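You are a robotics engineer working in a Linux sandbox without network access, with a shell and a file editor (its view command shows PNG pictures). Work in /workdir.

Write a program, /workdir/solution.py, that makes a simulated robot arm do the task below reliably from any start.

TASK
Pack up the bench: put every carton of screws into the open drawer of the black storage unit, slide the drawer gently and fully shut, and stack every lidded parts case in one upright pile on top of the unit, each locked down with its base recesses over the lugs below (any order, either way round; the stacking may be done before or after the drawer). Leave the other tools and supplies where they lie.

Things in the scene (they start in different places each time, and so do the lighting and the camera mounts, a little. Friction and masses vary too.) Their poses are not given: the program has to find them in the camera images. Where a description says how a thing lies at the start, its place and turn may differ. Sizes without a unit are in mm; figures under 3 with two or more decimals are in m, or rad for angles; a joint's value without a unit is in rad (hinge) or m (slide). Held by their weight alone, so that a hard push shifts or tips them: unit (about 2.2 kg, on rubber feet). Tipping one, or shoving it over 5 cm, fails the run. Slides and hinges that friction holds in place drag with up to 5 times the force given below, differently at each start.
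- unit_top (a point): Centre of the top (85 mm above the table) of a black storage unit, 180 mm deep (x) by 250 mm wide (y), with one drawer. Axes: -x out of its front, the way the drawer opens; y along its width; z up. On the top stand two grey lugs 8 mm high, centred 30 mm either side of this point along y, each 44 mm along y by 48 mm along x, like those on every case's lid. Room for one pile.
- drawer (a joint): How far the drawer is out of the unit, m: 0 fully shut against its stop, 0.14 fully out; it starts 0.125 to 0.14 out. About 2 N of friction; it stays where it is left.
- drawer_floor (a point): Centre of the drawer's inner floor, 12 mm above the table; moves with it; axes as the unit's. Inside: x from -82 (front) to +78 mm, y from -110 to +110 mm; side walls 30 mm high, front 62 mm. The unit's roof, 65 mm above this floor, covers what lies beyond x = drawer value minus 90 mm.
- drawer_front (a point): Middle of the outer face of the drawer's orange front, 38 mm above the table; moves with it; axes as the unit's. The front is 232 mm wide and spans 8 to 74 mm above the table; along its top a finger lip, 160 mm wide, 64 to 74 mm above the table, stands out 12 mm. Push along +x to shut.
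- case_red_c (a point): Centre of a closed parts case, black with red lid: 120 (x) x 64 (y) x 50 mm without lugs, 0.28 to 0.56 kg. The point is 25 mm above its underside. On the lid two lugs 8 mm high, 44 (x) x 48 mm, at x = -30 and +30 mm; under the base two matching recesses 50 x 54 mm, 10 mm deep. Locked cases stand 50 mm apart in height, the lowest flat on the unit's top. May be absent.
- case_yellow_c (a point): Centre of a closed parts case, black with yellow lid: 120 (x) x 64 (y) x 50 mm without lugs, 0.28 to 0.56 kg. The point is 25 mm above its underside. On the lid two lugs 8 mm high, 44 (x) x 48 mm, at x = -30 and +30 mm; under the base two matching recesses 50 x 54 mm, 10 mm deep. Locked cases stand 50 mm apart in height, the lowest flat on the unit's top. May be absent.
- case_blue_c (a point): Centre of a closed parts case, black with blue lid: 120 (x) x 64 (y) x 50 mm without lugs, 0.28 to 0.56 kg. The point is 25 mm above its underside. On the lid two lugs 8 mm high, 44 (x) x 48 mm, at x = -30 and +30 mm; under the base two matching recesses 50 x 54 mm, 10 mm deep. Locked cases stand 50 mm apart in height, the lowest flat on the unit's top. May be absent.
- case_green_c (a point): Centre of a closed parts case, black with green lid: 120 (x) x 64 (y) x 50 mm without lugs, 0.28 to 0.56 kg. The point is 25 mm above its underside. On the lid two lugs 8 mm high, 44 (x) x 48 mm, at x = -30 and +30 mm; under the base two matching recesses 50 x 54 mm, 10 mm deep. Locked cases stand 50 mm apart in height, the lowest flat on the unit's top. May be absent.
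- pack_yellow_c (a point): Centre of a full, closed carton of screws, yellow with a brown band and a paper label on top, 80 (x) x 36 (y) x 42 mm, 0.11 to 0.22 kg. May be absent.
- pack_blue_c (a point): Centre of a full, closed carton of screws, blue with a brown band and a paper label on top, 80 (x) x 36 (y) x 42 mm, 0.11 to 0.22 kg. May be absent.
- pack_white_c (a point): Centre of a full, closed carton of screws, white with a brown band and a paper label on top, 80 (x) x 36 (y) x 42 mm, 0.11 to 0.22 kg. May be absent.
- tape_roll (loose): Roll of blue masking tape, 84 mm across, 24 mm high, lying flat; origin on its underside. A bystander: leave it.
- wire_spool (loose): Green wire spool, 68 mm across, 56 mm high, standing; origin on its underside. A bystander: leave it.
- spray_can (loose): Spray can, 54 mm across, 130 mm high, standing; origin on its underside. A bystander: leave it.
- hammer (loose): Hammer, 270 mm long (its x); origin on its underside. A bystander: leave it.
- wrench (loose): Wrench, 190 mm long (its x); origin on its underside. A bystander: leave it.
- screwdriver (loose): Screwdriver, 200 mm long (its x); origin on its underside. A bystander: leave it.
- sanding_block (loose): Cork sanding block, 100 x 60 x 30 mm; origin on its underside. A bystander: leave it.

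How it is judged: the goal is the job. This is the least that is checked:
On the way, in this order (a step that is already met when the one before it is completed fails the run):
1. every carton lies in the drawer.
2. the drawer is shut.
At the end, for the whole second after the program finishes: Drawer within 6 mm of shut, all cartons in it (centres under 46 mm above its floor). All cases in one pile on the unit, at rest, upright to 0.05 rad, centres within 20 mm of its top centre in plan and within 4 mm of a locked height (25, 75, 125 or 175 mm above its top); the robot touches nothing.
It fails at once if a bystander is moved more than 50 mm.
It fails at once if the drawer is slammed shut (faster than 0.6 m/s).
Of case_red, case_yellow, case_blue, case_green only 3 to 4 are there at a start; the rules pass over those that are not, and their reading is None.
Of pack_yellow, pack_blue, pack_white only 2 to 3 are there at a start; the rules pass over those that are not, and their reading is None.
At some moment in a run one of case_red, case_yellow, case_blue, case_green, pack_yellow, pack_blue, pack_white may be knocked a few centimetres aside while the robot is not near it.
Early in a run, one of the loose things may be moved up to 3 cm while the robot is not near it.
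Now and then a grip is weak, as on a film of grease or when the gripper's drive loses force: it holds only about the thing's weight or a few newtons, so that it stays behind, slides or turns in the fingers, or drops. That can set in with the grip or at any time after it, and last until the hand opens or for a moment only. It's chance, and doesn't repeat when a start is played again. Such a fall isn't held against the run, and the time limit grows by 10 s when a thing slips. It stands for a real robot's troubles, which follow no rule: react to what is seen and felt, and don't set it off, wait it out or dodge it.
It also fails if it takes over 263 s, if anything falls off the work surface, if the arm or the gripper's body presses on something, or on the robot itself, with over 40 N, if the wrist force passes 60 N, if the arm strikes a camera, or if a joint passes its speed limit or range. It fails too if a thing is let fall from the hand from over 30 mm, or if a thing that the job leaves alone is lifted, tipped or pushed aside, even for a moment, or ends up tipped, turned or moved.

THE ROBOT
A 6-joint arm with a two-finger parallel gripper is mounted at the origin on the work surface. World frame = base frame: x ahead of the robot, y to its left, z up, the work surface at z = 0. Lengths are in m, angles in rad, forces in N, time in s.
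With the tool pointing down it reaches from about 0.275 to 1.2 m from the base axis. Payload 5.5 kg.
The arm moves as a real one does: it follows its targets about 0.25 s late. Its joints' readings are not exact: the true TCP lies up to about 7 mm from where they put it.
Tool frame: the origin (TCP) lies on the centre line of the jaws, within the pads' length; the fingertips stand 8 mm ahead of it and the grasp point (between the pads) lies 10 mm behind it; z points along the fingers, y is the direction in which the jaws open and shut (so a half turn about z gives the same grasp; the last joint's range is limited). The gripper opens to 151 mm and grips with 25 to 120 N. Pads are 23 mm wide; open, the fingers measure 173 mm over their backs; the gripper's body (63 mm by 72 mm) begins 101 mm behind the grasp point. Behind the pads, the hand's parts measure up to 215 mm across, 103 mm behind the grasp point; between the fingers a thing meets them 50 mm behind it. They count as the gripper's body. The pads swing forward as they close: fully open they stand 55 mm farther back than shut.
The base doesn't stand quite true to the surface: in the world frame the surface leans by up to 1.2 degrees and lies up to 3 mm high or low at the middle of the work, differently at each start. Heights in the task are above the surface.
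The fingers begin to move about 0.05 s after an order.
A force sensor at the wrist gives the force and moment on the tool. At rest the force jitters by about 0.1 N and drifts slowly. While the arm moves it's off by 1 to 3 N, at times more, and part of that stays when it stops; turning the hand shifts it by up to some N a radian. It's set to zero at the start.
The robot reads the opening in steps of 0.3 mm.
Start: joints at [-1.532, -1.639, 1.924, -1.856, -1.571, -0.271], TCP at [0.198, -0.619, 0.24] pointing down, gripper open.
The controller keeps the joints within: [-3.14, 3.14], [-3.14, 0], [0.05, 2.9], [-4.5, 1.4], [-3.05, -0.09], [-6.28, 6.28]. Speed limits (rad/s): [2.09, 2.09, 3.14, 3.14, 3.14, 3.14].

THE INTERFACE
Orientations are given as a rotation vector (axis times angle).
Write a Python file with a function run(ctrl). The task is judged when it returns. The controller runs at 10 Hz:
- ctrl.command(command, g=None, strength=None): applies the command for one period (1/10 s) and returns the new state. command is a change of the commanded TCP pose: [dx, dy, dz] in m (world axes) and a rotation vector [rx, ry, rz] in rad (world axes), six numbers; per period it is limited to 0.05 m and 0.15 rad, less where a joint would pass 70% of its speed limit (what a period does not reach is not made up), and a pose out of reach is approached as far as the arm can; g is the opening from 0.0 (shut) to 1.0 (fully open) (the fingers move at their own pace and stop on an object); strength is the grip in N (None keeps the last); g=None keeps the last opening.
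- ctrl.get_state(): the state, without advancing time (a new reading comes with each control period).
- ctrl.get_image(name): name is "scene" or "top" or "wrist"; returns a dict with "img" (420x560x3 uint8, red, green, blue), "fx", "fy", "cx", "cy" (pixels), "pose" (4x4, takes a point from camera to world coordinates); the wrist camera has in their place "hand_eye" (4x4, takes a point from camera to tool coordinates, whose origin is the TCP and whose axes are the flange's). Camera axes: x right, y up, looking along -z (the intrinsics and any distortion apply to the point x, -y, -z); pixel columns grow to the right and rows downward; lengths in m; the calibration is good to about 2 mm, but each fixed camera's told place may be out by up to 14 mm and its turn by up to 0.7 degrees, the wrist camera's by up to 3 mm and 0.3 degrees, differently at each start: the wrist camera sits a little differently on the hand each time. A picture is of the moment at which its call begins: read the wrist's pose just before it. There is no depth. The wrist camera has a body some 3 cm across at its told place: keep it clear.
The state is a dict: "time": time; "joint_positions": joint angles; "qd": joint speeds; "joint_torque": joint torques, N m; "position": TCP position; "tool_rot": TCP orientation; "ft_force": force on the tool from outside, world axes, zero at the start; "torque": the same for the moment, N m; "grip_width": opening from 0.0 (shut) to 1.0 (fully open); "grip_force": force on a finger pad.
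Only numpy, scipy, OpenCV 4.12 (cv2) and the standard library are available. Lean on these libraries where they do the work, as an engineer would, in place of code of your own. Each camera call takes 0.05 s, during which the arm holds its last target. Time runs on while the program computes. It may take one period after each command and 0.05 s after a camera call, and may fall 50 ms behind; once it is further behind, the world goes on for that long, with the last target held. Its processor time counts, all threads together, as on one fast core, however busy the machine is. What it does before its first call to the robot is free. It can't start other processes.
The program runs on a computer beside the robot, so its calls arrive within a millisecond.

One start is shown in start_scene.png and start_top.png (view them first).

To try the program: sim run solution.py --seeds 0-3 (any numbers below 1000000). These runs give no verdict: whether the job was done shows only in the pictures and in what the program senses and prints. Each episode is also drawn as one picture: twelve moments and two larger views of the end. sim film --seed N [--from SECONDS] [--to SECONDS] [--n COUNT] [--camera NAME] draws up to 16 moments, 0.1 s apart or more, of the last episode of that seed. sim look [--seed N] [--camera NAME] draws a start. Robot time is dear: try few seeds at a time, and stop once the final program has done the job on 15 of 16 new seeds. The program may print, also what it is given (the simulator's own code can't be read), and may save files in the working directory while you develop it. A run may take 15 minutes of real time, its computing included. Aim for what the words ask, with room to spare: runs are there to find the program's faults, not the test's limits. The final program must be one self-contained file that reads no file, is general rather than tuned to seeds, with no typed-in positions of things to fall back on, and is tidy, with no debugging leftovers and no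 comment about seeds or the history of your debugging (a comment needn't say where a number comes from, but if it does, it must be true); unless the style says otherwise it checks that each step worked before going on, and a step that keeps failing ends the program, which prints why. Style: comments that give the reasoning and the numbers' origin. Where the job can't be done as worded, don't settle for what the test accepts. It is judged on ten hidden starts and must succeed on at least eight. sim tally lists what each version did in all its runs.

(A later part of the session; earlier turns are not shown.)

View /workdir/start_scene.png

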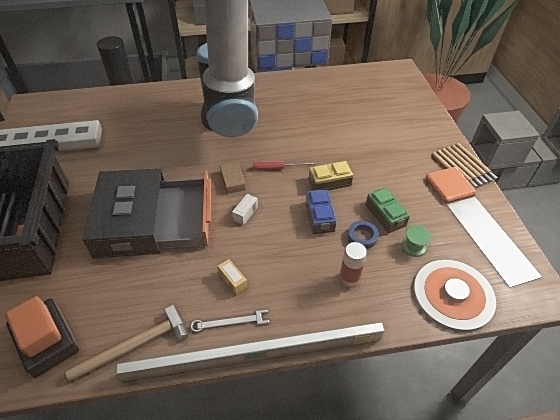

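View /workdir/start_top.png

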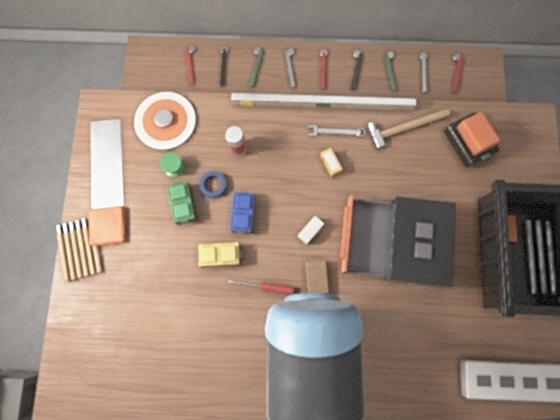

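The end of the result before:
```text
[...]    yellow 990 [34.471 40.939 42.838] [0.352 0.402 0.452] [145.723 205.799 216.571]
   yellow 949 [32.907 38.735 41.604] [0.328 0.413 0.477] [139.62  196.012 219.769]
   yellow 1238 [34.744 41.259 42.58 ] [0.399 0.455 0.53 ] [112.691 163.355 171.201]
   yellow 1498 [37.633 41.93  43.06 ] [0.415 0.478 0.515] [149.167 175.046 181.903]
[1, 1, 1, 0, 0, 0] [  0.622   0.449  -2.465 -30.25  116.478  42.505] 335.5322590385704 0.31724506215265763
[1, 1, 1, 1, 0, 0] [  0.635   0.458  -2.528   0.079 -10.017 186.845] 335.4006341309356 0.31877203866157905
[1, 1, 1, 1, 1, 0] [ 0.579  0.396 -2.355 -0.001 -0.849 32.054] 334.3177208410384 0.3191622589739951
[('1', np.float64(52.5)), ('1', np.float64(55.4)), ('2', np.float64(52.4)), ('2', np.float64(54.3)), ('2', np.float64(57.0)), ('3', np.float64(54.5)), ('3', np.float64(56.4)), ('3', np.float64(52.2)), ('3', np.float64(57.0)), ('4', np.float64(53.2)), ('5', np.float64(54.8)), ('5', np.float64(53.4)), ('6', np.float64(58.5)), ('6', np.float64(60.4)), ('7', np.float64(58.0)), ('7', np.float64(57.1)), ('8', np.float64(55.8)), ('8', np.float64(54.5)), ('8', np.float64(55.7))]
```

```bash
cd /workdir; cat > solution.py <<'E'
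"""Pack up the bench: cartons into the drawer, drawer shut, cases locked in a pile on the unit.

Every thing is measured with the wrist camera just before it is touched and again after it is let
go. A held thing is measured in the hand by the same camera, so the error of the camera's mount
drops out between the thing and its target; that is what meets the lugs' 3 mm of play.

Lengths are in m. Poses are 4x4 matrices in the bench frame: the base frame tipped and lifted so
that the measured surface is z = 0. A thing's frame is at the middle of its top face.
"""
import functools
import itertools
from dataclasses import dataclass

import cv2
import numpy as np
from numpy.linalg import inv, norm
from scipy.optimize import least_squares
from scipy.spatial.transform import Rotation

cv2.setNumThreads(1)  # the time of all threads is charged together


class Failure(Exception):
    """The job cannot go on."""


class Retry(Exception):
    """A step did not work; the thing has to be found and tried again."""


# ------------------------------------------------------------------------------------- geometry

def pose(xyz=(0, 0, 0), yaw=0.0):
    T = np.eye(4)
    T[:2, :2] = [[np.cos(yaw), -np.sin(yaw)], [np.sin(yaw), np.cos(yaw)]]
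    T[:3, 3] = xyz
    return T


def rigid(xyz, rotvec):
    T = pose(xyz)
    T[:3, :3] = Rotation.from_rotvec(rotvec).as_matrix()
    return T


def rotvec_of(R):
    return Rotation.from_matrix(R[:3, :3]).as_rotvec()


def apply(T, points):
    return np.asarray(points) @ T[:3, :3].T + T[:3, 3]


def yaw_of(T):
    return np.arctan2(T[1, 0], T[0, 0])


def tilt_of(T):
    return np.arccos(np.clip(abs(T[2, 2]), 0, 1))


def level(T):
    return pose(T[:3, 3], yaw_of(T))


def at_height(T, z):
    return pose((0, 0, z - T[2, 3])) @ T


def wrap(angle, period=2 * np.pi):
    return (angle + period / 2) % period - period / 2


def facing(T, yaw):
    """T or T turned half round, whichever is nearer to yaw; all the things are symmetric."""
    return T if abs(wrap(yaw_of(T) - yaw)) <= np.pi / 2 else T @ pose(yaw=np.pi)


def box(length, width, z0, z1, x=0.0, y=0.0):
    """The eight corners of a box; the odd ones are at z1."""
    return np.array(list(itertools.product((x - length / 2, x + length / 2),
                                           (y - width / 2, y + width / 2), (z0, z1))))


def cylinder(diameter, z0, z1):
    turn = np.linspace(0, 2 * np.pi, 16, endpoint=False)
    return np.array([(diameter / 2 * np.cos(a), diameter / 2 * np.sin(a), z)
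                     for a in turn for z in (z0, z1)])


def top_points(length, width, z=0.0, x=0.0, y=0.0):
    """Points at most 5 mm apart all over a level rectangle."""
    xs, ys = (np.linspace(c - s / 2, c + s / 2, int(s / 0.005) + 2) for c, s in ((x, length), (y, width)))
    return np.array(list(itertools.product(xs, ys, [z])))


DOWN = rigid((0, 0, 0), (np.pi, 0, 0))  # from an upright frame to the tool pointing down

# ------------------------------------------------------------------------------------- the hand

MAX_OPENING = 0.151
LINK = 0.0793        # a link of this length gives the stated 55 mm set-back of the open pads
CAMERA_AHEAD = 0.093  # the wrist camera's place along tool x, from hand_eye


def tip_ahead(opening):
    """How far the fingertips stand ahead of the TCP."""
    return 0.008 - LINK + np.sqrt(LINK ** 2 - (min(opening, MAX_OPENING) / 2) ** 2)


def hand_parts(opening):
    """Convex pieces of the hand in the tool frame; the links were sized from wrist pictures."""
    tip, half = tip_ahead(opening), opening / 2
    parts = [box(0.060, 0.072, -0.170, -0.145)]
    for side in (-1, 1):
        def joint(depth, radius, y, z):
            return box(depth, 2 * radius, z - radius, z + radius, y=side * y)
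        inner, outer = joint(0.026, 0.005, half + 0.010, tip - 0.048), joint(0.040, 0.008, half + 0.023, tip - 0.066)
        parts += [np.vstack([box(0.023, 0.011, tip - 0.036, tip, y=side * (half + 0.0055)), inner]),
                  np.vstack([inner, joint(0.026, 0.005, 0.011, -0.117)]),
                  np.vstack([outer, joint(0.040, 0.008, 0.023, -0.141)])]
    return parts


def hand_clearance(tips, opening, obstacles):
    """Least gap in plan between the upright hand, with its tips at pose `tips`, and the obstacles."""
    x, y, z = apply(inv(tips), obstacles).T
    gap = 0.05
    # Pads, brackets, links and body: height above the tips, half sizes along tool x and y.
    for above, hx, hy in ((0, 0.012, opening / 2 + 0.011), (0.030, 0.014, opening / 2 + 0.022),
                          (0.054, 0.023, opening / 2 + 0.032), (0.105, 0.032, 0.036)):
        high = z > above - 0.004
        dx, dy = abs(x[high]) - hx, abs(y[high]) - hy
        outside = np.hypot(np.maximum(dx, 0), np.maximum(dy, 0))
        gap = (outside + np.minimum(np.maximum(dx, dy), 0)).min(initial=gap)
    return gap


# --------------------------------------------------------------------------------------- vision

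# For each colour, a mix of red, green and blue that is high on it and low on wood and on black.
EDGE_MIX = {"red": (1, -1, 0), "yellow": (0, 1, -1), "green": (-1, 1, 0), "blue": (-0.8, 0, 0.8),
            "white": (-0.3, 0, 1), "grey": (-1, 0, 1), "light": (0.33, 0.33, 0.33)}
CELL = 0.003  # size of a pixel in the plan views that templates are matched on
HALF_TURN = tuple(np.radians(np.arange(0, 180, 10)))
FULL_TURN = tuple(np.radians(np.arange(0, 360, 6)))


class View:
    """A picture with its camera's pose; `hand` lists the convex parts that block the sight."""

    def __init__(self, shot, camera, hand=()):
        self.img = shot["img"]
        self.K = np.array([[shot["fx"], 0, shot["cx"]], [0, shot["fy"], shot["cy"]], [0, 0, 1]])
        self.place(camera)
        hidden = np.zeros(self.img.shape[:2], np.uint8)
        for part in hand:
            hidden |= self.silhouette(part)
        self.clear = 1 - cv2.dilate(hidden, np.ones((13, 13), np.uint8))  # 6 px for the mount's error
        smooth = cv2.GaussianBlur(self.img.astype(np.float32), (0, 0), 0.7)
        self.hsv = cv2.split(cv2.cvtColor(smooth, cv2.COLOR_RGB2HSV))
        self.masks = {}

    def place(self, camera):
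        self.camera = camera
        self.P = self.K @ np.diag([1, -1, -1]) @ inv(camera)[:3]

    def project(self, points):
        q = points @ self.P[:, :3].T + self.P[:, 3]
        return q[:, :2] / np.maximum(q[:, 2:], 0.01)

    def silhouette(self, corners):
        hull = cv2.convexHull(self.project(corners).round().astype(np.int32))
        return cv2.fillConvexPoly(np.zeros(self.img.shape[:2], np.uint8), hull, 1)

    def mask(self, colour):
        if colour not in self.masks:
            self.masks[colour] = self.classify(colour).astype(np.float32)
        return self.masks[colour]

    def classify(self, colour):
        """How much each pixel has the colour, 0 to 1. Hue is in degrees; limits from sample pictures."""
        h, s, v = self.hsv
        if colour == "red":
            return ((h < 8) | (h > 345)) & (s > 0.25) & (v > 50)
        if colour == "yellow":  # a carton's yellow may lie only 10 degrees from the wood's hue
            wood = h[(h > 15) & (h < 32) & (s > 0.2)]
            return (h > (np.median(wood) if wood.size else 25) + 5) & (h < 70) & (s > 0.25) & (v > 60)
        if colour == "green":
            return (h > 100) & (h < 160) & (s > 0.16) & (v > 40)
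        if colour == "blue":
            return (h > 205) & (h < 250) & (s > 0.2) & (v > 45)
        if colour == "orange":
            return (h > 8) & (h < 28) & (s > 0.42) & (v > 170)
        if colour == "grey":
            return s < 0.2
        if colour == "white":
            return (s < 0.19) * np.clip((v - 110) / 70, 0, 1)
        if colour == "light":
            return (s < 0.2) * v / 100
        # "<colour> carton": the colour together with the paper label that it surrounds.
        own = self.mask(colour.split()[0]).astype(np.uint8)
        filled = cv2.morphologyEx(own, cv2.MORPH_CLOSE, np.ones((3, 3)))
        for contour in cv2.findContours(filled, cv2.RETR_EXTERNAL, cv2.CHAIN_APPROX_SIMPLE)[0]:
            cv2.fillConvexPoly(filled, cv2.convexHull(contour), 1)
        return own | (filled & (s < 0.25) & (v > 115))

    def plan(self, layer, origin, shape, cell):
        """The layer redrawn on the xy plane of the pose `origin`."""
        grid = origin @ np.array([[cell, 0, 0], [0, cell, 0], [0, 0, 0], [0, 0, 1]])
        return cv2.warpPerspective(layer.astype(np.float32), self.P @ grid, shape,
                                   flags=cv2.INTER_LINEAR | cv2.WARP_INVERSE_MAP)

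    def share(self, colour, corners):
        """The share of a convex part's visible inside that has the colour."""
        inside = cv2.erode(self.silhouette(corners), np.ones((3, 3))) & self.clear
        return float(cv2.mean(self.mask(colour), inside)[0])


@functools.cache
def templates(patches, turns):
    """Kernels, one per turn, that sum weighted means over (x, y, length, width, weight) patches."""
    half = int(max(np.hypot(abs(x) + a / 2, abs(y) + b / 2) for x, y, a, b, _ in patches) / CELL) + 1
    gx, gy = np.meshgrid(*[np.arange(-half, half + 1) * CELL] * 2)
    kernels = []
    for turn in turns:
        u, v = gx * np.cos(turn) + gy * np.sin(turn), gy * np.cos(turn) - gx * np.sin(turn)
        kernel = np.zeros(gx.shape, np.float32)
        for x, y, a, b, weight in patches:
            inside = (np.clip((a / 2 - abs(u - x)) / CELL + 0.5, 0, 1)
                      * np.clip((b / 2 - abs(v - y)) / CELL + 0.5, 0, 1))
            kernel += weight * inside / inside.sum()
        kernels.append(kernel)
    return kernels


def blob(length, width, y=0.0, rim=0.008):
    """Patches for the mean inside a rectangle less the mean in a rim round it."""
    inner, outer = length * width, (length + 2 * rim) * (width + 2 * rim)
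    weight = outer / (outer - inner)
    return (0, y, length, width, weight), (0, y, length + 2 * rim, width + 2 * rim, -weight)


def candidates(view, layers, z, area, turns, least, count):
    """Rough poses at height z where the templates of the (colour, patches) layers match best."""
    (x0, y0), (x1, y1) = area
    shape = int((x1 - x0) / CELL), int((y1 - y0) / CELL)
    score = np.zeros((len(turns), shape[1], shape[0]), np.float32)
    for colour, patches in layers:
        plan = view.plan(view.mask(colour) * view.clear, pose((x0, y0, z)), shape, CELL)
        if plan.sum() < 20:
            continue
        for k, kernel in enumerate(templates(patches, turns)):
            score[k] += cv2.filter2D(plan, -1, kernel, borderType=cv2.BORDER_CONSTANT)
    best = score.max(axis=0)
    for _ in range(count):
        _, value, _, (i, j) = cv2.minMaxLoc(best)
        if value < least:
            return
        yield pose((x0 + i * CELL, y0 + j * CELL, z), turns[score[:, j, i].argmax()])
        cv2.circle(best, (i, j), 14, -1, -1)


def find_edges(view, corners, colour, T, reach):
    """Look across a convex part's silhouette, every 3 px, for the place where its colour ends.

    Returns the model points, edge pixels and normals found, and the counts seen and tried.
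    """
    px = view.project(apply(T, corners))
    hull = cv2.convexHull(px.astype(np.float32), returnPoints=False).ravel()
    points, normals = [], []
    for i, j in zip(hull, np.roll(hull, -1)):
        side = px[j] - px[i]
        n = min(int(norm(side) / 3), 150)
        points.append(corners[i] + (np.arange(n)[:, None] + 0.5) / max(n, 1) * (corners[j] - corners[i]))
        normals.append(np.tile([side[1], -side[0]] / max(norm(side), 1), (n, 1)))
    points, normals = np.vstack(points), np.vstack(normals)
    if not len(points):
        return points, normals, normals, 0, 1
    px = view.project(apply(T, points))
    steps = np.arange(-reach - 1, reach + 1.01, 0.5)
    lines = (px[:, None] + steps[:, None] * normals[:, None]).astype(np.float32)
    seen = cv2.remap(view.clear, lines, None, cv2.INTER_NEAREST).all(axis=1)
    profile = cv2.remap(view.img, lines, None, cv2.INTER_LINEAR) @ np.array(EDGE_MIX[colour], float)
    fall = profile[:, :-3] - profile[:, 3:]
    peak = fall[:, 1:-1].argmax(axis=1) + 1
    a, b, c = (fall[np.arange(len(peak)), peak + k] for k in (-1, 0, 1))
    found = seen & (b > 9) & (b >= a) & (b >= c)
    offset = steps[peak] + 0.75 + 0.25 * (a - c) / np.minimum(a - 2 * b + c, -1e-6)  # parabola's top
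    return points[found], (px + offset[:, None] * normals)[found], normals[found], seen.sum(), len(seen)


@dataclass
class Fit:
    T: np.ndarray
    support: float  # share of the visible outline with an edge within a pixel of it
    visible: float  # share of the outline in sight


def fit(views, parts, T, sigma, reaches=(6, 3, 2)):
    """Move T until the (corners, colour) parts' silhouettes lie on the edges in the views.

    sigma is how far T may be out along and about its own axes; zero holds that freedom fixed.
    """
    sigma = np.asarray(sigma, float)
    free = sigma > 0

    def moved(x):
        change = np.zeros(6)
        change[free] = x * sigma[free]
        return T @ rigid(change[:3], change[3:])

    def misses(x):
        M = moved(x)
        return np.concatenate([((view.project(apply(M, points)) - pixels) * normals).sum(axis=1)
                               for view, (points, pixels, normals, _, _) in edges])

    def residuals(x, scale):  # Cauchy loss on the edges only: the prior must keep its full pull
        r = misses(x)
        return np.r_[np.sign(r) * scale * np.sqrt(np.log1p((r / scale) ** 2)), x]

    x = np.zeros(free.sum())
    for reach in reaches:
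        edges = [(view, find_edges(view, corners, colour, moved(x), reach))
                 for view in views for corners, colour in parts]
        x = least_squares(residuals, x, args=(reach / 3,), max_nfev=8, ftol=1e-3).x
    seen, tried = (sum(found[k] for _, found in edges) for k in (3, 4))
    return Fit(moved(x), (abs(misses(x)) < 1).sum() / max(seen, 1), seen / tried)


def around(T, radius):
    return T[:2, 3] - radius, T[:2, 3] + radius


# ----------------------------------------------------------------------------------- the things

RESTING = (0.02, 0.02, 0.003, 0, 0, 0.3)          # sigmas for fit(): flat, at a known height
LOOSE = (0.01, 0.01, 0.01, 0.05, 0.05, 0.1)       # held, or perhaps not lying flat
WORK_AREA = (0.25, -0.60), (0.95, 0.70)

ROOF = 0.085           # the unit's frame is unit_top, this far above the surface
FLOOR = 0.012 - ROOF   # the drawer's floor in that frame
LUG = 0.008
LIP_SHUT = -0.102      # outer edge of the lip, drawer shut: the unit's face at -90 mm less 12 mm
UNIT_PARTS = ([(box(0.180, 0.250, -0.002, 0), "grey")]
              + [(np.vstack([box(0.048, 0.044, 0, 0.005, y=y), box(0.044, 0.040, 0.005, LUG, y=y)]), "light")
                 for y in (-0.03, 0.03)])
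UNIT_LAYERS = (("grey", ((0, 0, 0.180, 0.250, 1), (0, 0.137, 0.180, 0.02, -0.3), (0, -0.137, 0.180, 0.02, -0.3))),
               ("light", blob(0.048, 0.044, 0.03) + blob(0.048, 0.044, -0.03)),
               ("orange", ((-0.222, 0, 0.030, 0.232, 1.5),)))


@dataclass(eq=False)
class Thing:
    kind: str              # "case" or "carton"
    colour: str
    size: tuple            # length, width and height as it lies
    T: np.ndarray = None   # where it was last seen
    stowed: bool = False
    tries: int = 0

    def __str__(self):
        return f"{self.colour} {self.kind}"

    @property
    def parts(self):
        """What shows the colour: all of a carton; of a case the lid, 5 mm thick in the pictures."""
        length, width, height = self.size
        return [(box(length, width, -0.005 if self.kind == "case" else -height, 0), self.colour)]

    @property
    def paint(self):
        return self.colour if self.kind == "case" or self.colour == "white" else self.colour + " carton"

    def quality(self, view, found):
        """0 to 1: how well the outline and the colour of the top face bear a fit out."""
        top = apply(found.T, box(*self.size[:2], 0, 0))
        return found.support * view.share(self.paint, top) * min(found.visible / 0.75, 1)

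    def sightings(self, view, base, area):
        """(quality, pose) of whatever looks like this thing lying at height `base` within the area."""
        z = base + self.size[2]
        for T in candidates(view, [(self.paint, blob(*self.size[:2]))], z, area, HALF_TURN, 0.25, 3):
            found = fit([view], self.parts, T, RESTING)
            if abs(found.T[2, 3] - z) < 0.018:
                yield self.quality(view, found), found.T


def find_cylinder(views, colour, diameter, height):
    """Pose of a standing bystander's top, or None. Only at its true height do the views agree."""
    parts, best = [(cylinder(diameter, -0.002, 0), colour)], None
    side = 0.85 * diameter
    for view in views:
        for T in candidates(view, [(colour, blob(side, side))], height, WORK_AREA, (0,), 0.3, 4):
            found = fit(views, parts, T, (0.02, 0.02, 0.003, 0, 0, 0))
            score = found.support * found.visible * len(views)
            if found.support > 0.4 and abs(found.T[2, 3] - height) < 0.015 and (best is None or score > best[0]):
                best = score, found.T
    return best and best[1]


def drawer_value(view, unit):
    """How far the drawer is out, from the lip's outer edge as seen from above the unit."""
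    start, step = LIP_SHUT - 0.155, 0.0005
    redness = view.img[..., 0].astype(np.float32) - view.img[..., 1]
    strip = view.plan(redness, unit @ pose((start, -0.07, 0.074 - ROOF)), (345, 280), step)
    profile = np.median(strip, axis=0)
    rise = profile[6:] - profile[:-6]
    if rise.max() < 15:
        raise Failure("the drawer's lip cannot be seen")
    return LIP_SHUT - (start + (rise.argmax() + 3) * step)


# -------------------------------------------------------------------------------------- the arm

PERIOD = 0.1
SPEED, TURN_RATE = 0.32, 0.9  # m/s and rad/s, inside what the controller passes on in full
CREEP = 0.003                 # m/s; contact is some 35 N/mm stiff and the arm stops 0.25 s late


class Arm:
    def __init__(self, ctrl):
        self.ctrl = ctrl
        self.state = ctrl.get_state()
        self.bench = np.eye(4)  # the bench frame in the base frame
        self.target = self.tool
        self.held = None        # width of the thing in the hand

    @property
    def tool(self):
        return inv(self.bench) @ rigid(self.state["position"], self.state["tool_rot"])

    @property
    def force(self):
        return np.array(self.state["ft_force"])

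    @property
    def opening(self):
        return self.state["grip_width"] * MAX_OPENING

    def rebase(self, frame):
        self.bench, self.target = self.bench @ frame, inv(frame) @ self.target

    def step(self, target=None, opening=None, strength=None):
        target = self.target if target is None else target
        old, new = self.bench @ self.target, self.bench @ target
        change = np.r_[new[:3, 3] - old[:3, 3], rotvec_of(new @ inv(old))]
        self.state = self.ctrl.command(change, None if opening is None else opening / MAX_OPENING, strength)
        self.target = target

    def wait(self, periods):
        for _ in range(periods):
            self.step()

    def halt(self):
        """Stop where the arm is now rather than where it was heading."""
        lag = self.tool[:3, 3] - self.target[:3, 3]
        for _ in range(2):  # in halves: the lag may exceed one period's limit
            self.step(pose(lag / 2) @ self.target)

    def settle(self, within=0.0005):
        for _ in range(15):
            error = inv(self.target) @ self.tool
            if norm(error[:3, 3]) + 0.2 * norm(rotvec_of(error)) < within:
                return
            self.step()
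        # What the controller clipped is not made up, so take the pose reached as its target.
        wanted, self.target = self.target, self.tool
        self.move(wanted, speed=0.1, within=None)
        self.wait(7)
        if norm(self.tool[:3, 3] - wanted[:3, 3]) > 0.005:
            raise Retry("the arm does not reach its target")

    def move(self, *waypoints, speed=SPEED, opening=None, within=0.0005, limit=25.0):
        """Run through the waypoints with rounded corners, watching the force and the grip."""
        poses = (self.target,) + waypoints
        shifts = np.array([b[:3, 3] - a[:3, 3] for a, b in zip(poses, poses[1:])])
        turns = np.array([rotvec_of(b @ inv(a)) for a, b in zip(poses, poses[1:])])
        periods = np.ceil(np.maximum(norm(shifts, axis=1) / speed, norm(turns, axis=1) / TURN_RATE) / PERIOD + 1e-9)
        # Constant rates along each leg, smoothed over half a second to keep the acceleration low.
        rates = np.repeat(np.diag(1 / periods), periods.astype(int), axis=0)
        window = np.array([1, 2, 2, 2, 1]) / 8
        progress = np.cumsum([np.convolve(leg, window) for leg in rates.T], axis=1).T
        start, rest = self.target, self.force
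        for shares in progress:
            T = pose(start[:3, 3] + shares @ shifts)
            turned = Rotation.from_matrix(start[:3, :3])
            for turn in Rotation.from_rotvec(shares[:, None] * turns):
                turned = turn * turned
            T[:3, :3] = turned.as_matrix()
            self.step(T, opening)
            if norm(self.force - rest) > limit:
                self.halt()
                raise Retry("the hand ran into something")
            if self.held and self.opening < self.held - 0.008:
                self.halt()
                raise Retry("it slipped out of the fingers")
        if within:
            self.settle(within)

    def creep(self, direction, distance, force, speed=CREEP):
        """Feel forward until the resistance rises by `force`; True if it did within the distance."""
        direction, rest = np.asarray(direction, float), self.force
        for _ in range(int(np.ceil(distance / (speed * PERIOD)))):
            self.step(pose(direction * speed * PERIOD) @ self.target)
            if (rest - self.force) @ direction > force:
                self.step(pose(self.tool[:3, 3] - self.target[:3, 3]) @ self.target)
                return True
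        self.wait(2)
        return False

    def grip(self, opening, strength=None):
        """Order the fingers and wait until they stand still."""
        self.step(opening=opening, strength=strength)
        for _ in range(25):
            before = self.opening
            self.step()
            if abs(self.opening - before) < 0.0005:
                return

    def look(self):
        self.state = self.ctrl.get_state()
        tool = self.tool
        shot = self.ctrl.get_image("wrist")
        return View(shot, tool @ shot["hand_eye"], [apply(tool, part) for part in hand_parts(self.opening)])


# -------------------------------------------------------------------------------------- the job

SURVEY = ((0.52, -0.05), (0.72, 0.05), (0.68, 0.35), (0.48, 0.30))  # TCP places that cover WORK_AREA
SURVEY_HEIGHT = 0.38
CAN_HEIGHT = 0.130
GOOD = 0.6           # least quality of a sighting that is believed
MAX_TRIES = 5
CARTON_X = -0.149    # midway between the roof's edge and the drawer's front when it is least out


class Job:
    def __init__(self, ctrl):
        self.ctrl, self.arm = ctrl, Arm(ctrl)
        self.things = ([Thing("case", c, (0.120, 0.064, 0.050)) for c in ("red", "yellow", "green", "blue")]
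                       + [Thing("carton", c, (0.080, 0.036, 0.042)) for c in ("yellow", "blue", "white")])
        self.unit = None
        self.drawer = None    # how far it is out
        self.pile = []
        self.bystanders = {}  # colour -> pose of the top, diameter

    def note(self, text):
        print(f"{self.arm.state['time']:5.1f} s  {text}")

    def present(self, kind=None):
        return [t for t in self.things if t.T is not None and kind in (None, t.kind)]

    # ---- what is where

    def obstacles(self, but=None):
        """Points on the tops of everything taller than the flat bystanders."""
        front = -0.086 - self.drawer
        unit = [top_points(0.180, 0.250), top_points(0.048, 0.104, LUG),
                top_points(0.008, 0.232, 0.074 - ROOF, front), top_points(0.012, 0.160, 0.074 - ROOF, front - 0.010)]
        unit += [top_points(self.drawer + 0.001, 0.003, FLOOR + 0.030, -0.09 - self.drawer / 2, y)
                 for y in (-0.1115, 0.1115)]
        points = [apply(self.unit, np.vstack(unit))]
        points += [apply(t.T, top_points(*t.size[:2], LUG * (t.kind == "case"))) for t in self.present() if t is not but]
        points += [apply(T, cylinder(diameter, 0, 0)) for T, diameter in self.bystanders.values()]
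        return np.vstack(points)

    def find_unit(self):
        """Roughly, in the top camera; good enough to aim the wrist camera at it."""
        shot = self.ctrl.get_image("top")
        for T in candidates(View(shot, shot["pose"]), UNIT_LAYERS, ROOF, WORK_AREA, FULL_TURN, 1.0, 1):
            return T
        raise Failure("the storage unit cannot be seen")

    def measure_unit(self, view, rough=False):
        """Update the unit's pose and the drawer's value from a view above the unit."""
        T = self.unit
        if rough:
            T = next(candidates(view, UNIT_LAYERS, ROOF, around(T, 0.30), FULL_TURN, 1.0, 1), T)
        found = fit([view], UNIT_PARTS[:1] if self.pile else UNIT_PARTS, T, (0.02, 0.02, 0.01, 0, 0, 0.1), (8, 4, 2, 2))
        if found.support < 0.4:
            raise Failure("the unit's outline cannot be measured")
        self.unit = found.T
        self.drawer = max(drawer_value(view, self.unit), 0)

    def survey(self):
        views = []
        for x, y in SURVEY:
            self.travel(pose((x, y, SURVEY_HEIGHT)) @ DOWN, opening=MAX_OPENING, within=0.002)
            views.append(self.arm.look())
        return views

    def search(self, thing, views, bases=(0.0,)):
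        """The thing's pose in survey views, or None."""
        others = [t.T for t in self.present() if t is not thing]
        seen = [(q, T) for view in views for base in bases for q, T in thing.sightings(view, base, WORK_AREA)
                if q > GOOD and all(norm(T[:3, 3] - other[:3, 3]) > 0.03 for other in others)]
        if not seen:
            return None
        # Each view that sees it in the same place adds weight.
        votes = [sum(q ** 2 for q, other in seen if norm(T[:2, 3] - other[:2, 3]) < 0.012) + q for q, T in seen]
        return fit(views, thing.parts, seen[np.argmax(votes)][1], (0.01, 0.01, 0.01, 0, 0, 0.1), (3, 2, 2)).T

    def take_stock(self):
        """Find everything and make the measured surface the frame of all later poses."""
        self.unit = self.find_unit()
        self.arm.move(at_height(self.arm.target, 0.30), pose((*self.unit[:2, 3] - (0.03, 0), 0.30)) @ DOWN)
        first = self.arm.look()
        self.measure_unit(first, rough=True)
        views = [first] + self.survey()
        for thing in self.things:
            thing.T = self.search(thing, views)
        feet = np.array([t.T[:3, 3] - (0, 0, t.size[2]) for t in self.present()] + [self.unit[:3, 3] - (0, 0, ROOF)])
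        # Plane through the feet; the two extra rows keep an unobserved slope near zero.
        rows = np.vstack([np.c_[feet[:, :2], np.ones(len(feet))], [[0.08, 0, 0], [0, 0.08, 0]]])
        heights = np.r_[feet[:, 2], 0, 0]
        a, b, c = least_squares(lambda p: (rows @ p - heights) / 0.001, np.zeros(3), loss="soft_l1").x
        frame = rigid((0, 0, c), (b, -a, 0))
        self.arm.rebase(frame)
        self.unit = level(inv(frame) @ self.unit)
        for thing in self.present():
            thing.T = level(inv(frame) @ thing.T)
        for view in views:
            view.place(inv(frame) @ view.camera)
        for colour, diameter, height in (("white", 0.054, CAN_HEIGHT), ("green", 0.068, 0.056)):
            T = find_cylinder(views, colour, diameter, height)
            if T is not None:
                self.bystanders[colour] = T, diameter
        self.note("found " + ", ".join(map(str, self.present())))

    # ---- getting about

    def travel(self, goal, hang=0.010, **how):
        """Go up, across and down, with all that hangs `hang` below the TCP clear of the way."""
        here = self.arm.target
        a, b = here[:2, 3], goal[:2, 3]
        z = CAN_HEIGHT + 0.02
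        if self.pile:
            along = np.clip((self.unit[:2, 3] - a) @ (b - a) / max((b - a) @ (b - a), 1e-9), 0, 1)
            if norm(a + along * (b - a) - self.unit[:2, 3]) < 0.20:  # the pile's and the hand's half sizes
                z = max(z, self.pile[-1].T[2, 3] + LUG + 0.02)
        z += hang
        route = [at_height(T, z + 0.015) for T in (here, goal) if T[2, 3] < z]  # 15 mm for the rounded corner
        self.arm.move(*route, goal, **how)

    def look_down(self, T, height=0.11, **how):
        """A view from right above T, which hides its side faces and keeps the fingers out of the way."""
        goal = level(T) @ pose((0.03 - CAMERA_AHEAD, 0, height)) @ DOWN
        self.travel(at_height(goal, max(goal[2, 3], CAN_HEIGHT + 0.035)), **how)
        return self.arm.look()

    def work_yaw(self, thing):
        """The hand's turn for setting a thing down: along the lugs, or camera away from the pile."""
        yaw = yaw_of(self.unit)
        return yaw + np.pi if thing.kind == "carton" else wrap(yaw + np.pi / 2, np.pi)

    # ---- picking

    def plan_grasp(self, thing):
        """(clearance, pose of the fingertips, opening) of the best grasp across the thing's width."""
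        T = facing(level(thing.T), self.work_yaw(thing))
        obstacles = self.obstacles(but=thing)
        obstacles = obstacles[norm(obstacles[:, :2] - T[:2, 3], axis=1) < 0.16]
        options = []
        for shift, slack, depth in itertools.product(np.linspace(-0.3, 0.3, 7) * thing.size[0], (0.018, 0.011), (0.022, 0.014)):
            tips, opening = T @ pose((shift, 0, -depth)), thing.size[1] + slack
            gap = hand_clearance(tips, opening, obstacles)
            merit = min(gap, 0.008) - 0.12 * abs(shift) + 0.5 * slack + 0.4 * depth
            options.append((merit, gap, tips, opening))
        return max(options, key=lambda option: option[0])[1:]

    def locate(self, thing):
        """Measure the thing from close above, following it if it has moved."""
        for _ in range(3):
            aim = facing(thing.T, self.work_yaw(thing))
            view = self.look_down(aim, opening=thing.size[1] + 0.018)
            base = aim[2, 3] - thing.size[2]
            quality, T = max(thing.sightings(view, base, around(aim, 0.17)), key=lambda s: s[0], default=(0, None))
            if quality < GOOD:
                return None
            thing.T = fit([view], thing.parts, T, (0.01, 0.01, 0.01, 0, 0, 0.1), (2, 2)).T
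            if norm(thing.T[:2, 3] - aim[:2, 3]) < 0.02:
                return view
        return None

    def in_hand(self, thing, guess):
        """The held thing's pose in the tool frame, measured."""
        view, tool = self.arm.look(), self.arm.tool
        fits = [fit([view], thing.parts, pose((0, 0, -slid)) @ tool @ guess, LOOSE, (8, 4, 2, 2)) for slid in (0, 0.012)]
        best = max(fits, key=lambda found: found.support)
        if best.support < 0.5:
            raise Retry("it is not where it should be in the hand")
        return inv(tool) @ best.T

    def pick(self, thing):
        """Grasp and lift the located thing; returns its pose in the tool frame."""
        arm, width = self.arm, thing.size[1]
        gap, tips, opening = self.plan_grasp(thing)
        if gap < 0:
            raise Retry("there is no room for the fingers")
        grasp = tips @ pose((0, 0, tip_ahead(width))) @ DOWN
        above = at_height(grasp, thing.T[2, 3] + 0.02)
        arm.move(at_height(grasp, arm.target[2, 3]), opening=opening, speed=0.2, within=0.004)
        arm.move(above, speed=0.2, within=None)
        arm.move(grasp, speed=0.06, within=0.001, limit=8)
        arm.grip(0, 80)
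        if abs(arm.opening - width) > 0.005:
            raise Retry(f"the fingers closed to {arm.opening * 1000:.0f} mm")
        arm.held = width
        guess = inv(arm.tool) @ facing(thing.T, yaw_of(grasp))
        arm.move(at_height(grasp, grasp[2, 3] + 0.015), speed=0.08, within=0.002)
        held = self.in_hand(thing, guess)
        if held[2, 3] - guess[2, 3] > 0.006:
            raise Retry("it stayed behind")
        return held

    def let_go(self, thing, slack):
        self.arm.held = None
        self.arm.grip(thing.size[1] + slack)

    # ---- placing

    def set_down(self, thing, held, goal, feel_from, clear):
        """Carry the thing over goal and lower it until it bears; returns the height left over."""
        arm = self.arm
        hover = pose((0, 0, clear)) @ goal
        self.travel(hover @ inv(held), hang=held[2, 3] + thing.size[2])
        held = self.in_hand(thing, held)
        arm.move(hover @ inv(held), pose((0, 0, feel_from)) @ goal @ inv(held), speed=0.08, limit=10)
        arm.creep((0, 0, -1), feel_from + 0.004, 3.0)
        return (arm.tool @ self.in_hand(thing, held))[2, 3] - goal[2, 3]

    def free_slot(self, carton):
        """A place on the drawer's floor with room for the carton and the fingers beside it."""
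        obstacles = self.obstacles(but=carton)
        options = []
        for y in sorted(np.arange(-0.070, 0.0701, 0.005), key=abs, reverse=True):
            T = self.unit @ pose((CARTON_X, y, FLOOR + carton.size[2]), np.pi)
            x, across, z = apply(inv(T), obstacles).T
            beside = (abs(x) < carton.size[0] / 2 + 0.004) & (z > 0.005 - carton.size[2])
            if (abs(across[beside]) > carton.size[1] / 2 + 0.021).all():
                options.append(T)
        if not options:
            raise Failure("there is no room left in the drawer")
        return options[0]

    def stow_carton(self, carton):
        goal = self.free_slot(carton)
        held = self.pick(carton)
        left = self.set_down(carton, held, goal, 0.005, 0.035)
        self.let_go(carton, 0.012)
        carton.T = goal
        view = self.look_down(goal)
        found = fit([view], carton.parts, goal, LOOSE)
        carton.T = found.T
        self.note(f"left {left*1e3:.1f} q {carton.quality(view, found):.2f} off {np.round((inv(goal)@found.T)[:3,3]*1e3,1)} tilt {np.degrees(tilt_of(found.T)):.1f}")
        if carton.quality(view, found) < 0.4 or abs(found.T[2, 3] - goal[2, 3]) > 0.008:
            raise Retry("it does not lie on the drawer's floor")
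        carton.T = level(found.T)

    def stack_case(self, case):
        below = self.pile[-1].T if self.pile else self.unit @ pose(yaw=np.pi / 2)
        goal = facing(below, self.work_yaw(case)) @ pose((0, 0, case.size[2]))
        held = self.pick(case)
        left = self.set_down(case, held, goal, LUG + 0.003, 0.025)
        self.let_go(case, 0.018)
        case.T = goal
        view = self.look_down(goal)
        found = fit([view], case.parts, goal, LOOSE)
        case.T = found.T
        off = (inv(goal) @ found.T)[:3, 3]
        self.note(f"left {left*1e3:.1f} q {case.quality(view, found):.2f} off {np.round(off*1e3,1)} tilt {np.degrees(tilt_of(found.T)):.1f} yaw {np.degrees(yaw_of(inv(goal)@found.T)):.1f}")
        if case.quality(view, found) < GOOD or norm(off[:2]) > 0.007 or off[2] > 0.004:
            raise Retry("it is not locked down")
        case.T = at_height(level(found.T), goal[2, 3])
        self.pile.append(case)

    def look_at_unit(self):
        top = self.pile[-1].T[2, 3] if self.pile else ROOF
        T = at_height(facing(self.unit @ pose(yaw=np.pi / 2), 0), top)
        view = self.look_down(T, 0.13, opening=MAX_OPENING)
        self.measure_unit(view)
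        return view

    def shut_drawer(self):
        """Push the lip with the side of the shut fingers, slowly for the last few millimetres."""
        arm = self.arm
        for _ in range(3):
            self.look_at_unit()
            self.note(f"drawer {self.drawer*1e3:.1f} unit {np.round(self.unit[:3,3]*1e3,1)}")
            if self.drawer < 0.002:
                return
            inward = self.unit[:3, 0]
            touch = LIP_SHUT - 0.0115  # where the TCP is when the pads' edge holds the drawer shut
            start = self.unit @ pose((touch - self.drawer - 0.015, 0, 0.060 - ROOF + tip_ahead(0)), np.pi) @ DOWN
            self.travel(at_height(start, 0.17), opening=0, within=0.003)
            arm.move(start, speed=0.12, limit=8)
            arm.move(pose(inward * (self.drawer + 0.015 - 0.007)) @ start, speed=0.04, limit=18)
            arm.creep(inward, 0.001, 50)
            arm.creep(inward, 0.012, 4.0)
            self.note(f"pushed to {(inv(self.unit)@arm.tool)[0,3]*1e3:.1f} {arm.force}")
            arm.move(pose(-inward * 0.02) @ arm.target, speed=0.08, within=0.005)
        raise Failure("the drawer does not shut")

    # ---- the whole

    def next_thing(self, things):
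        return min(things, key=lambda t: (self.plan_grasp(t)[0] < 0.003, t.kind == "case", t.tries, -self.plan_grasp(t)[0]))

    def recover(self, thing):
        arm = self.arm
        if arm.held and arm.opening > arm.held - 0.008:
            arm.creep((0, 0, -1), 0.02, 3.0)
        self.let_go(thing, 0.018)

    def run(self):
        self.take_stock()
        self.look_at_unit() if False else None
        shut = False
        while True:
            left = [t for t in self.present() if not t.stowed]
            if not shut and all(t.kind == "case" for t in left):
                self.shut_drawer()
                shut = True
            if not left:
                break
            thing = self.next_thing(left)
            thing.tries += 1
            if thing.tries > MAX_TRIES:
                raise Failure(f"the {thing} could not be put away")
            try:
                if self.locate(thing) is None:
                    thing.T = self.search(thing, self.survey())
                    if thing.T is None:
                        raise Failure(f"the {thing} cannot be found")
                    continue
                (self.stow_carton if thing.kind == "carton" else self.stack_case)(thing)
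                thing.stowed = True
                self.note(f"{thing} put away")
            except Retry as why:
                self.note(f"{thing}: {why}")
                self.recover(thing)


def run(ctrl):
    job = Job(ctrl)
    try:
        job.run()
        job.note("done")
    except (Failure, Retry) as why:
        job.note(f"stopped: {why}")
E
cat > t3.py <<'E'
from solution import *
import pickle,glob,time
def mk(s,im):
    tool=rigid(s['position'],s['tool_rot'])
    return View(im,tool@im['hand_eye'],[apply(tool,p) for p in hand_parts(s['grip_width']*.151)])
def draw(o,v,parts,T,col=(0,255,0),k=1):
    for c,_ in parts:
        cv2.polylines(o,[((cv2.convexHull(v.project(apply(T,c)).astype(np.float32))+.5)*k*16-8).astype(np.int32)],True,col,1,cv2.LINE_AA,4)
class C:
    def __init__(s,D): s.D=D
    def get_state(s): return s.D[0][1]
    def get_image(s,n): return s.D[0][2]
if __name__=='__main__':
  O=[];np.set_printoptions(precision=1,suppress=True)
  for f in sorted(glob.glob('d/sv*')):
    D=pickle.load(open(f,'rb'));V=[mk(s,im) for n,s,im in D[2:]]
    t=time.time();print(f);J=Job(C(D))
    J.unit=J.find_unit();u=J.unit;J.measure_unit(V[0],True);print(u[:3,3]*1e3,J.unit[:3,3]*1e3,np.degrees([yaw_of(u),yaw_of(J.unit)]),J.drawer,fit(V[:1],UNIT_PARTS,J.unit,RESTING,(2,)).support)
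    o=[v.img[...,::-1].copy() for v in V]
    draw(o[0],V[0],UNIT_PARTS,J.unit)
    for th in J.things:
        th.T=J.search(th,V)
        print(th,None if th.T is None else th.T[:3,3]*1e3,' '.join('%.2f%s'%(q,'' if th.T is not None and norm(T[:2,3]-th.T[:2,3])<.012 else '!') for v in V for q,T in th.sightings(v,0,WORK_AREA) if q>.35))
        if th.T is not None:
            for a,v in zip(o,V): draw(a,v,th.parts,th.T)
    for c,d,h in (("white", 0.054, CAN_HEIGHT), ("green", 0.068, 0.056)):
        T=find_cylinder(V,c,d,h);print(c,None if T is None else T[:3,3]*1e3)
        if T is not None:
            for a,v in zip(o,V): draw(a,v,[(cylinder(d,0,0),0)],T,(0,0,255))
    print(time.time()-t)
    for a,v in zip(o,V): a[v.clear==0]//=2
    O.append(np.hstack([o[0],o[1],o[3]])[:350])
  cv2.imwrite('m.png',np.vstack(O[:4]))
E
python3 t3.py
```

View /workdir/m.png

```text
d/sv_1.pkl
Traceback (most recent call last):
  File "/workdir/t3.py", line 18, in <module>
    J.unit=J.find_unit();u=J.unit;J.measure_unit(V[0],True);print(u[:3,3]*1e3,J.unit[:3,3]*1e3,np.degrees([yaw_of(u),yaw_of(J.unit)]),J.drawer,fit(V[:1],UNIT_PARTS,J.unit,RESTING,(2,)).support)
                                  ~~~~~~~~~~~~~~^^^^^^^^^^^
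  File "/workdir/solution.py", line 582, in measure_unit
    raise Failure("the unit's outline cannot be measured")
solution.Failure: the unit's outline cannot be measured
```

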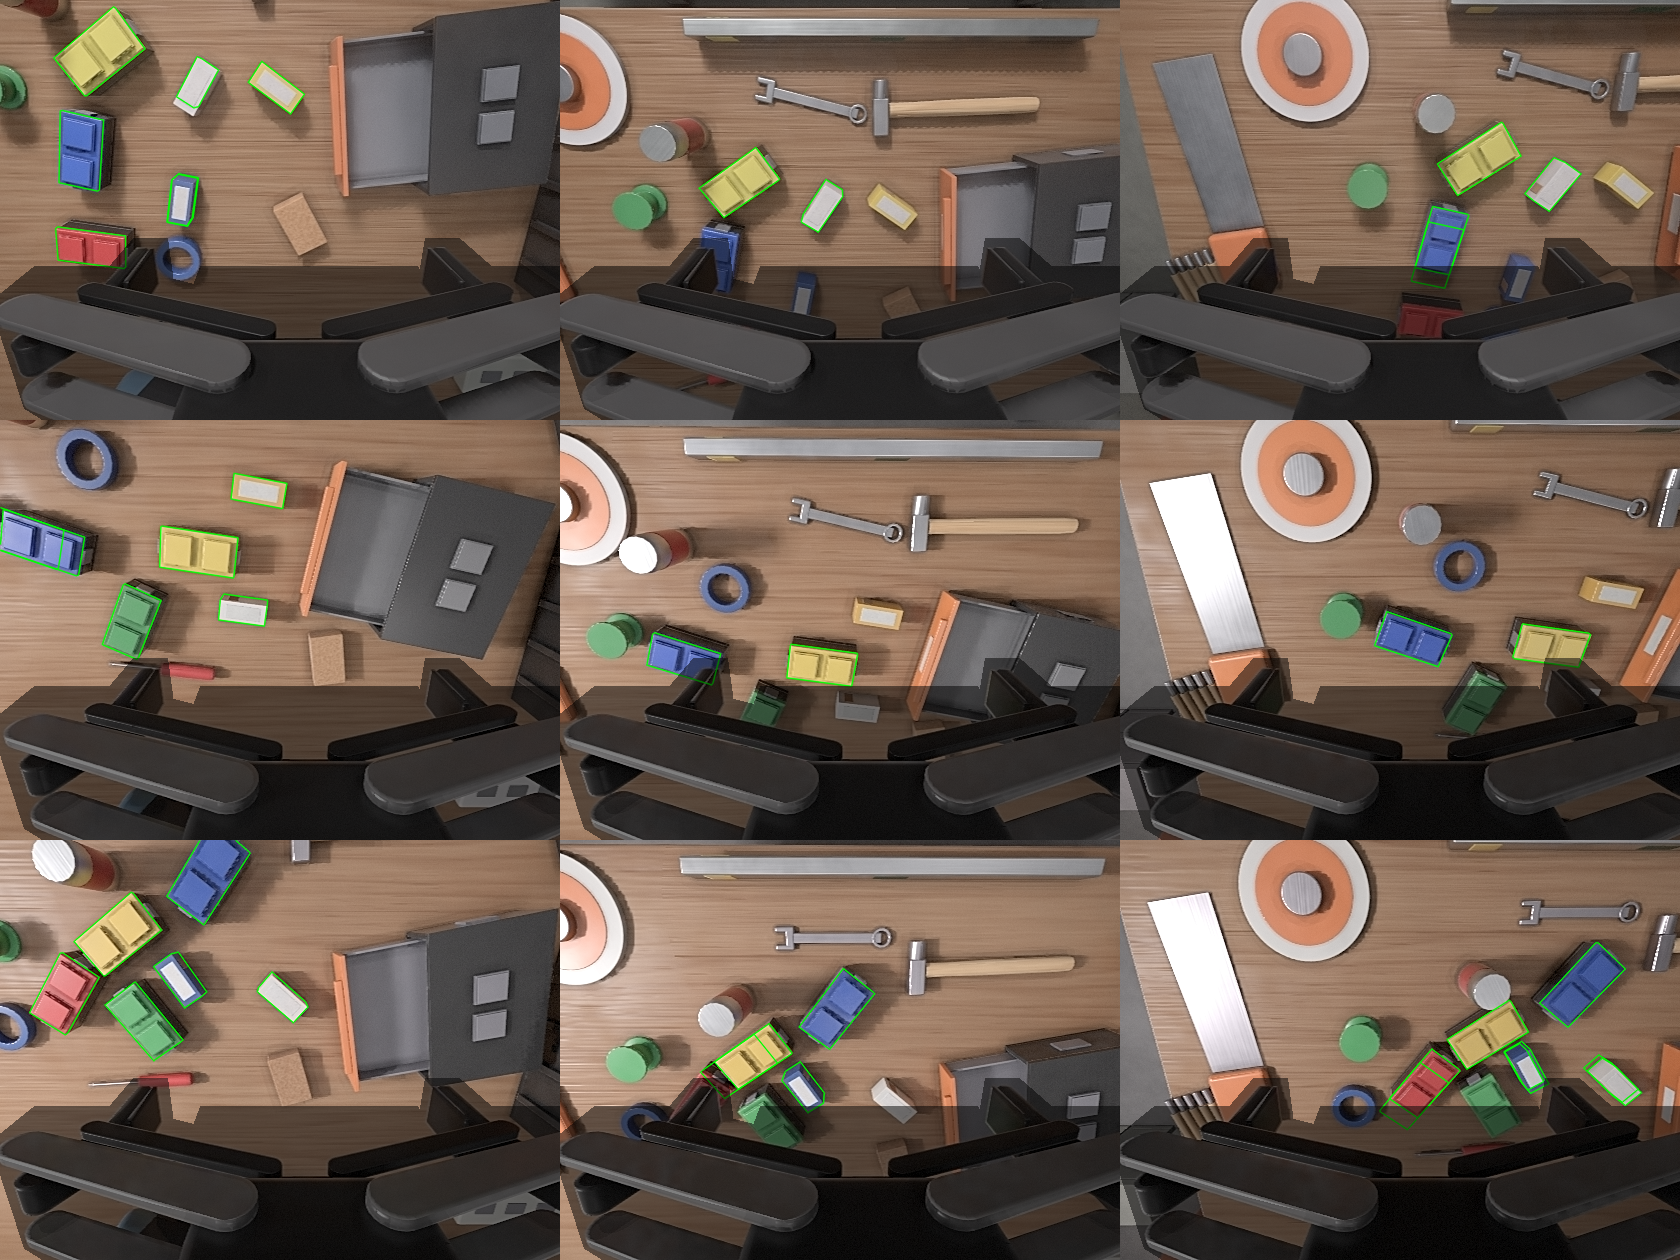

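```bash
cd /workdir; cat > t4.py <<'E'
from t3 import *
O=[];np.set_printoptions(precision=1,suppress=True)
for f in sorted(glob.glob('d/sv*')):
    D=pickle.load(open(f,'rb'));v=mk(*D[2][1:]);J=Job(C(D))
    u=J.find_unit();T=next(candidates(v, UNIT_LAYERS, ROOF, around(u, 0.30), FULL_TURN, 1.0, 1))
    r=fit([v], UNIT_PARTS, T, (0.02, 0.02, 0.01, 0, 0, 0.1), (8, 4, 2, 2))
    print(u[:3,3]*1e3,T[:3,3]*1e3,r.T[:3,3]*1e3,r.support)
    o=v.img[...,::-1].copy();draw(o,v,UNIT_PARTS,u,(255,0,0));draw(o,v,UNIT_PARTS,T,(0,0,255));draw(o,v,UNIT_PARTS,r.T);O.append(o[:,80:530])
cv2.imwrite('m.png',np.vstack([np.hstack(O[:4]),np.hstack(O[4:])]))
E
python3 t4.py
```

View /workdir/m.png

```text
Traceback (most recent call last):
  File "/workdir/t4.py", line 5, in <module>
    u=J.find_unit();T=next(candidates(v, UNIT_LAYERS, ROOF, around(u, 0.30), FULL_TURN, 1.0, 1))
                      ~~~~^^^^^^^^^^^^^^^^^^^^^^^^^^^^^^^^^^^^^^^^^^^^^^^^^^^^^^^^^^^^^^^^^^^^^^
StopIteration
```

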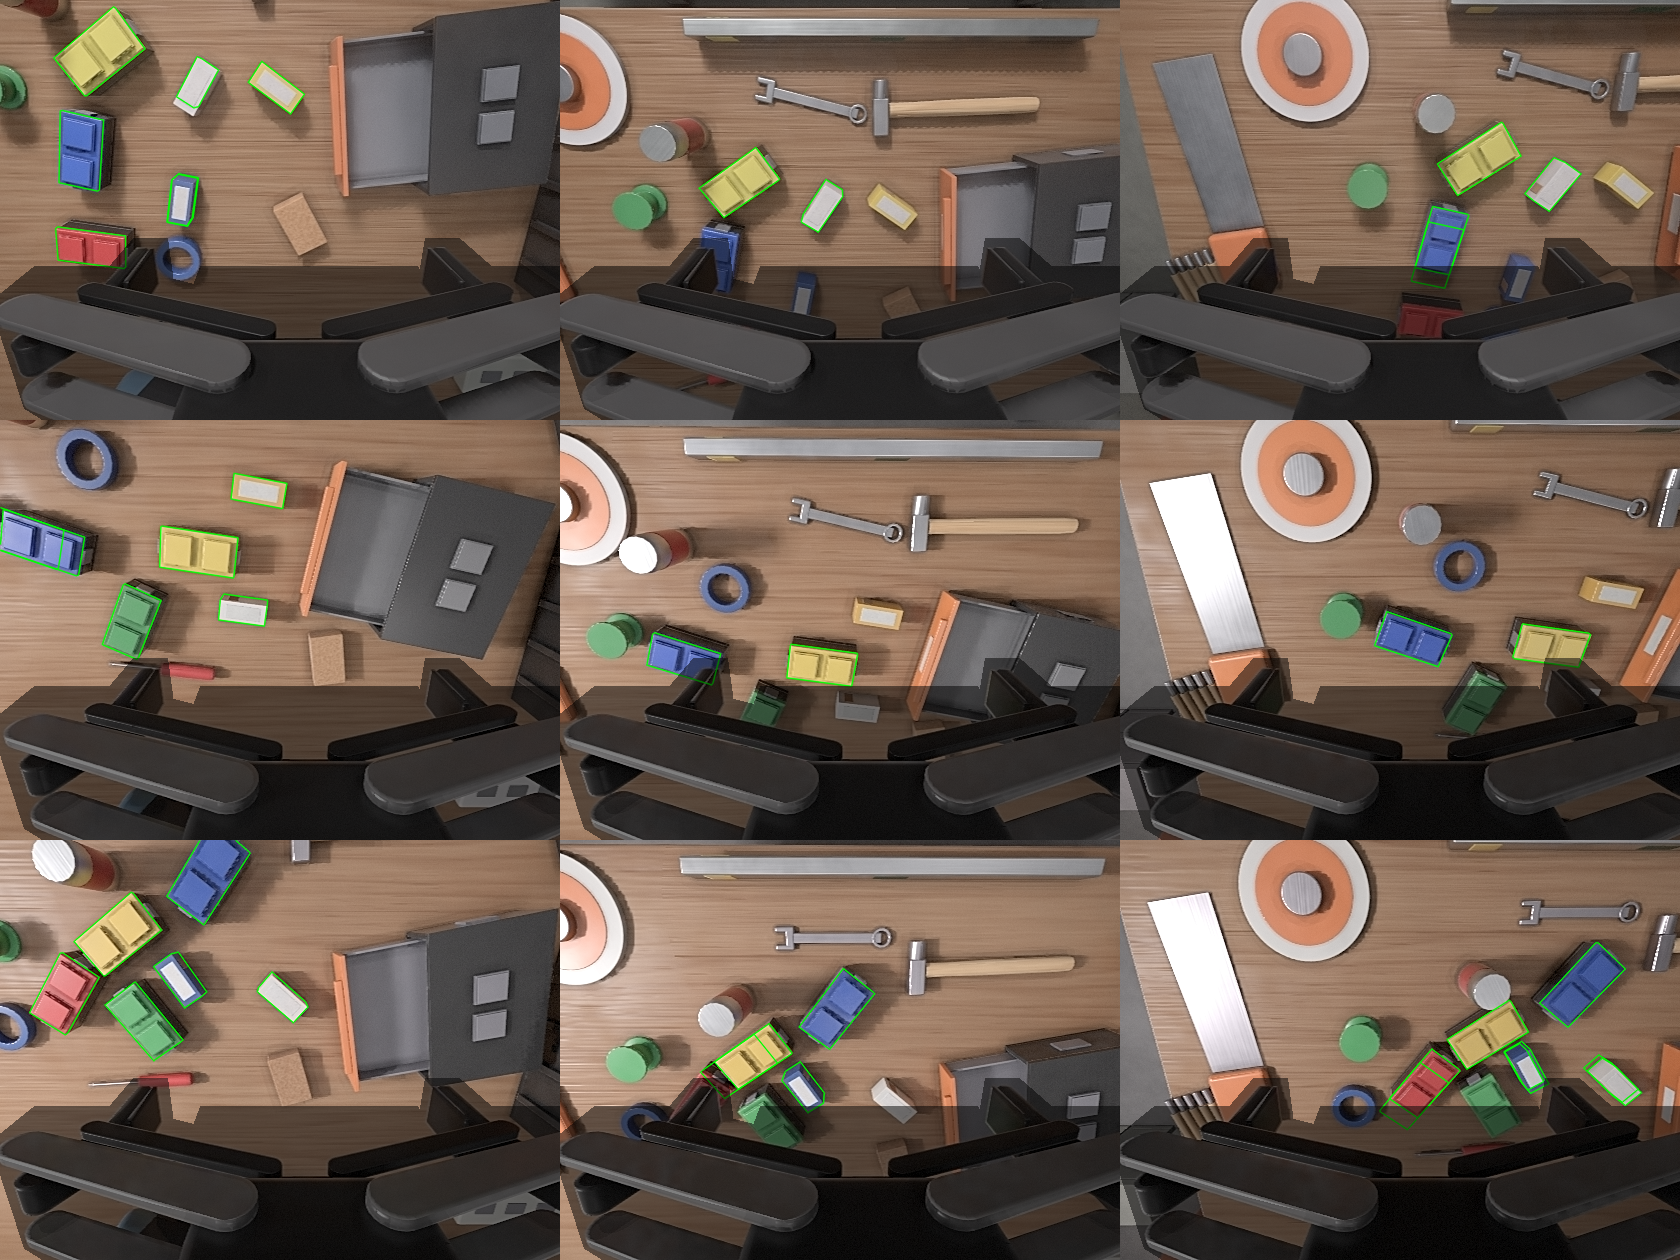

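```bash
cd /workdir; rm m.png; python3 - <<'E'
s=open('solution.py').read()
s=s.replace('''            return (s < 0.2) * v / 100
''','''            return np.minimum(v, 160) / 100  # capped at the wood's brightness: only light on dark counts
''')
open('solution.py','w').write(s)
E
python3 t4.py
```

View /workdir/m.png

```text
Traceback (most recent call last):
  File "/workdir/t4.py", line 6, in <module>
    r=fit([v], UNIT_PARTS, T, (0.02, 0.02, 0.01, 0, 0, 0.1), (8, 4, 2, 2))
  File "/workdir/solution.py", line 324, in fit
    edges = [(view, find_edges(view, corners, colour, moved(x), reach))
                    ~~~~~~~~~~^^^^^^^^^^^^^^^^^^^^^^^^^^^^^^^^^^^^^^^^
  File "/workdir/solution.py", line 276, in find_edges
    normals.append(np.tile([side[1], -side[0]] / max(norm(side), 1), (n, 1)))
                           ~~~~~~~~~~~~~~~~~~~~^~~~~~~~~~~~~~~~~~~~
TypeError: unsupported operand type(s) for /: 'list' and 'int'
```

```text
The path /workdir/m.png does not exist. Please provide a valid path.
```

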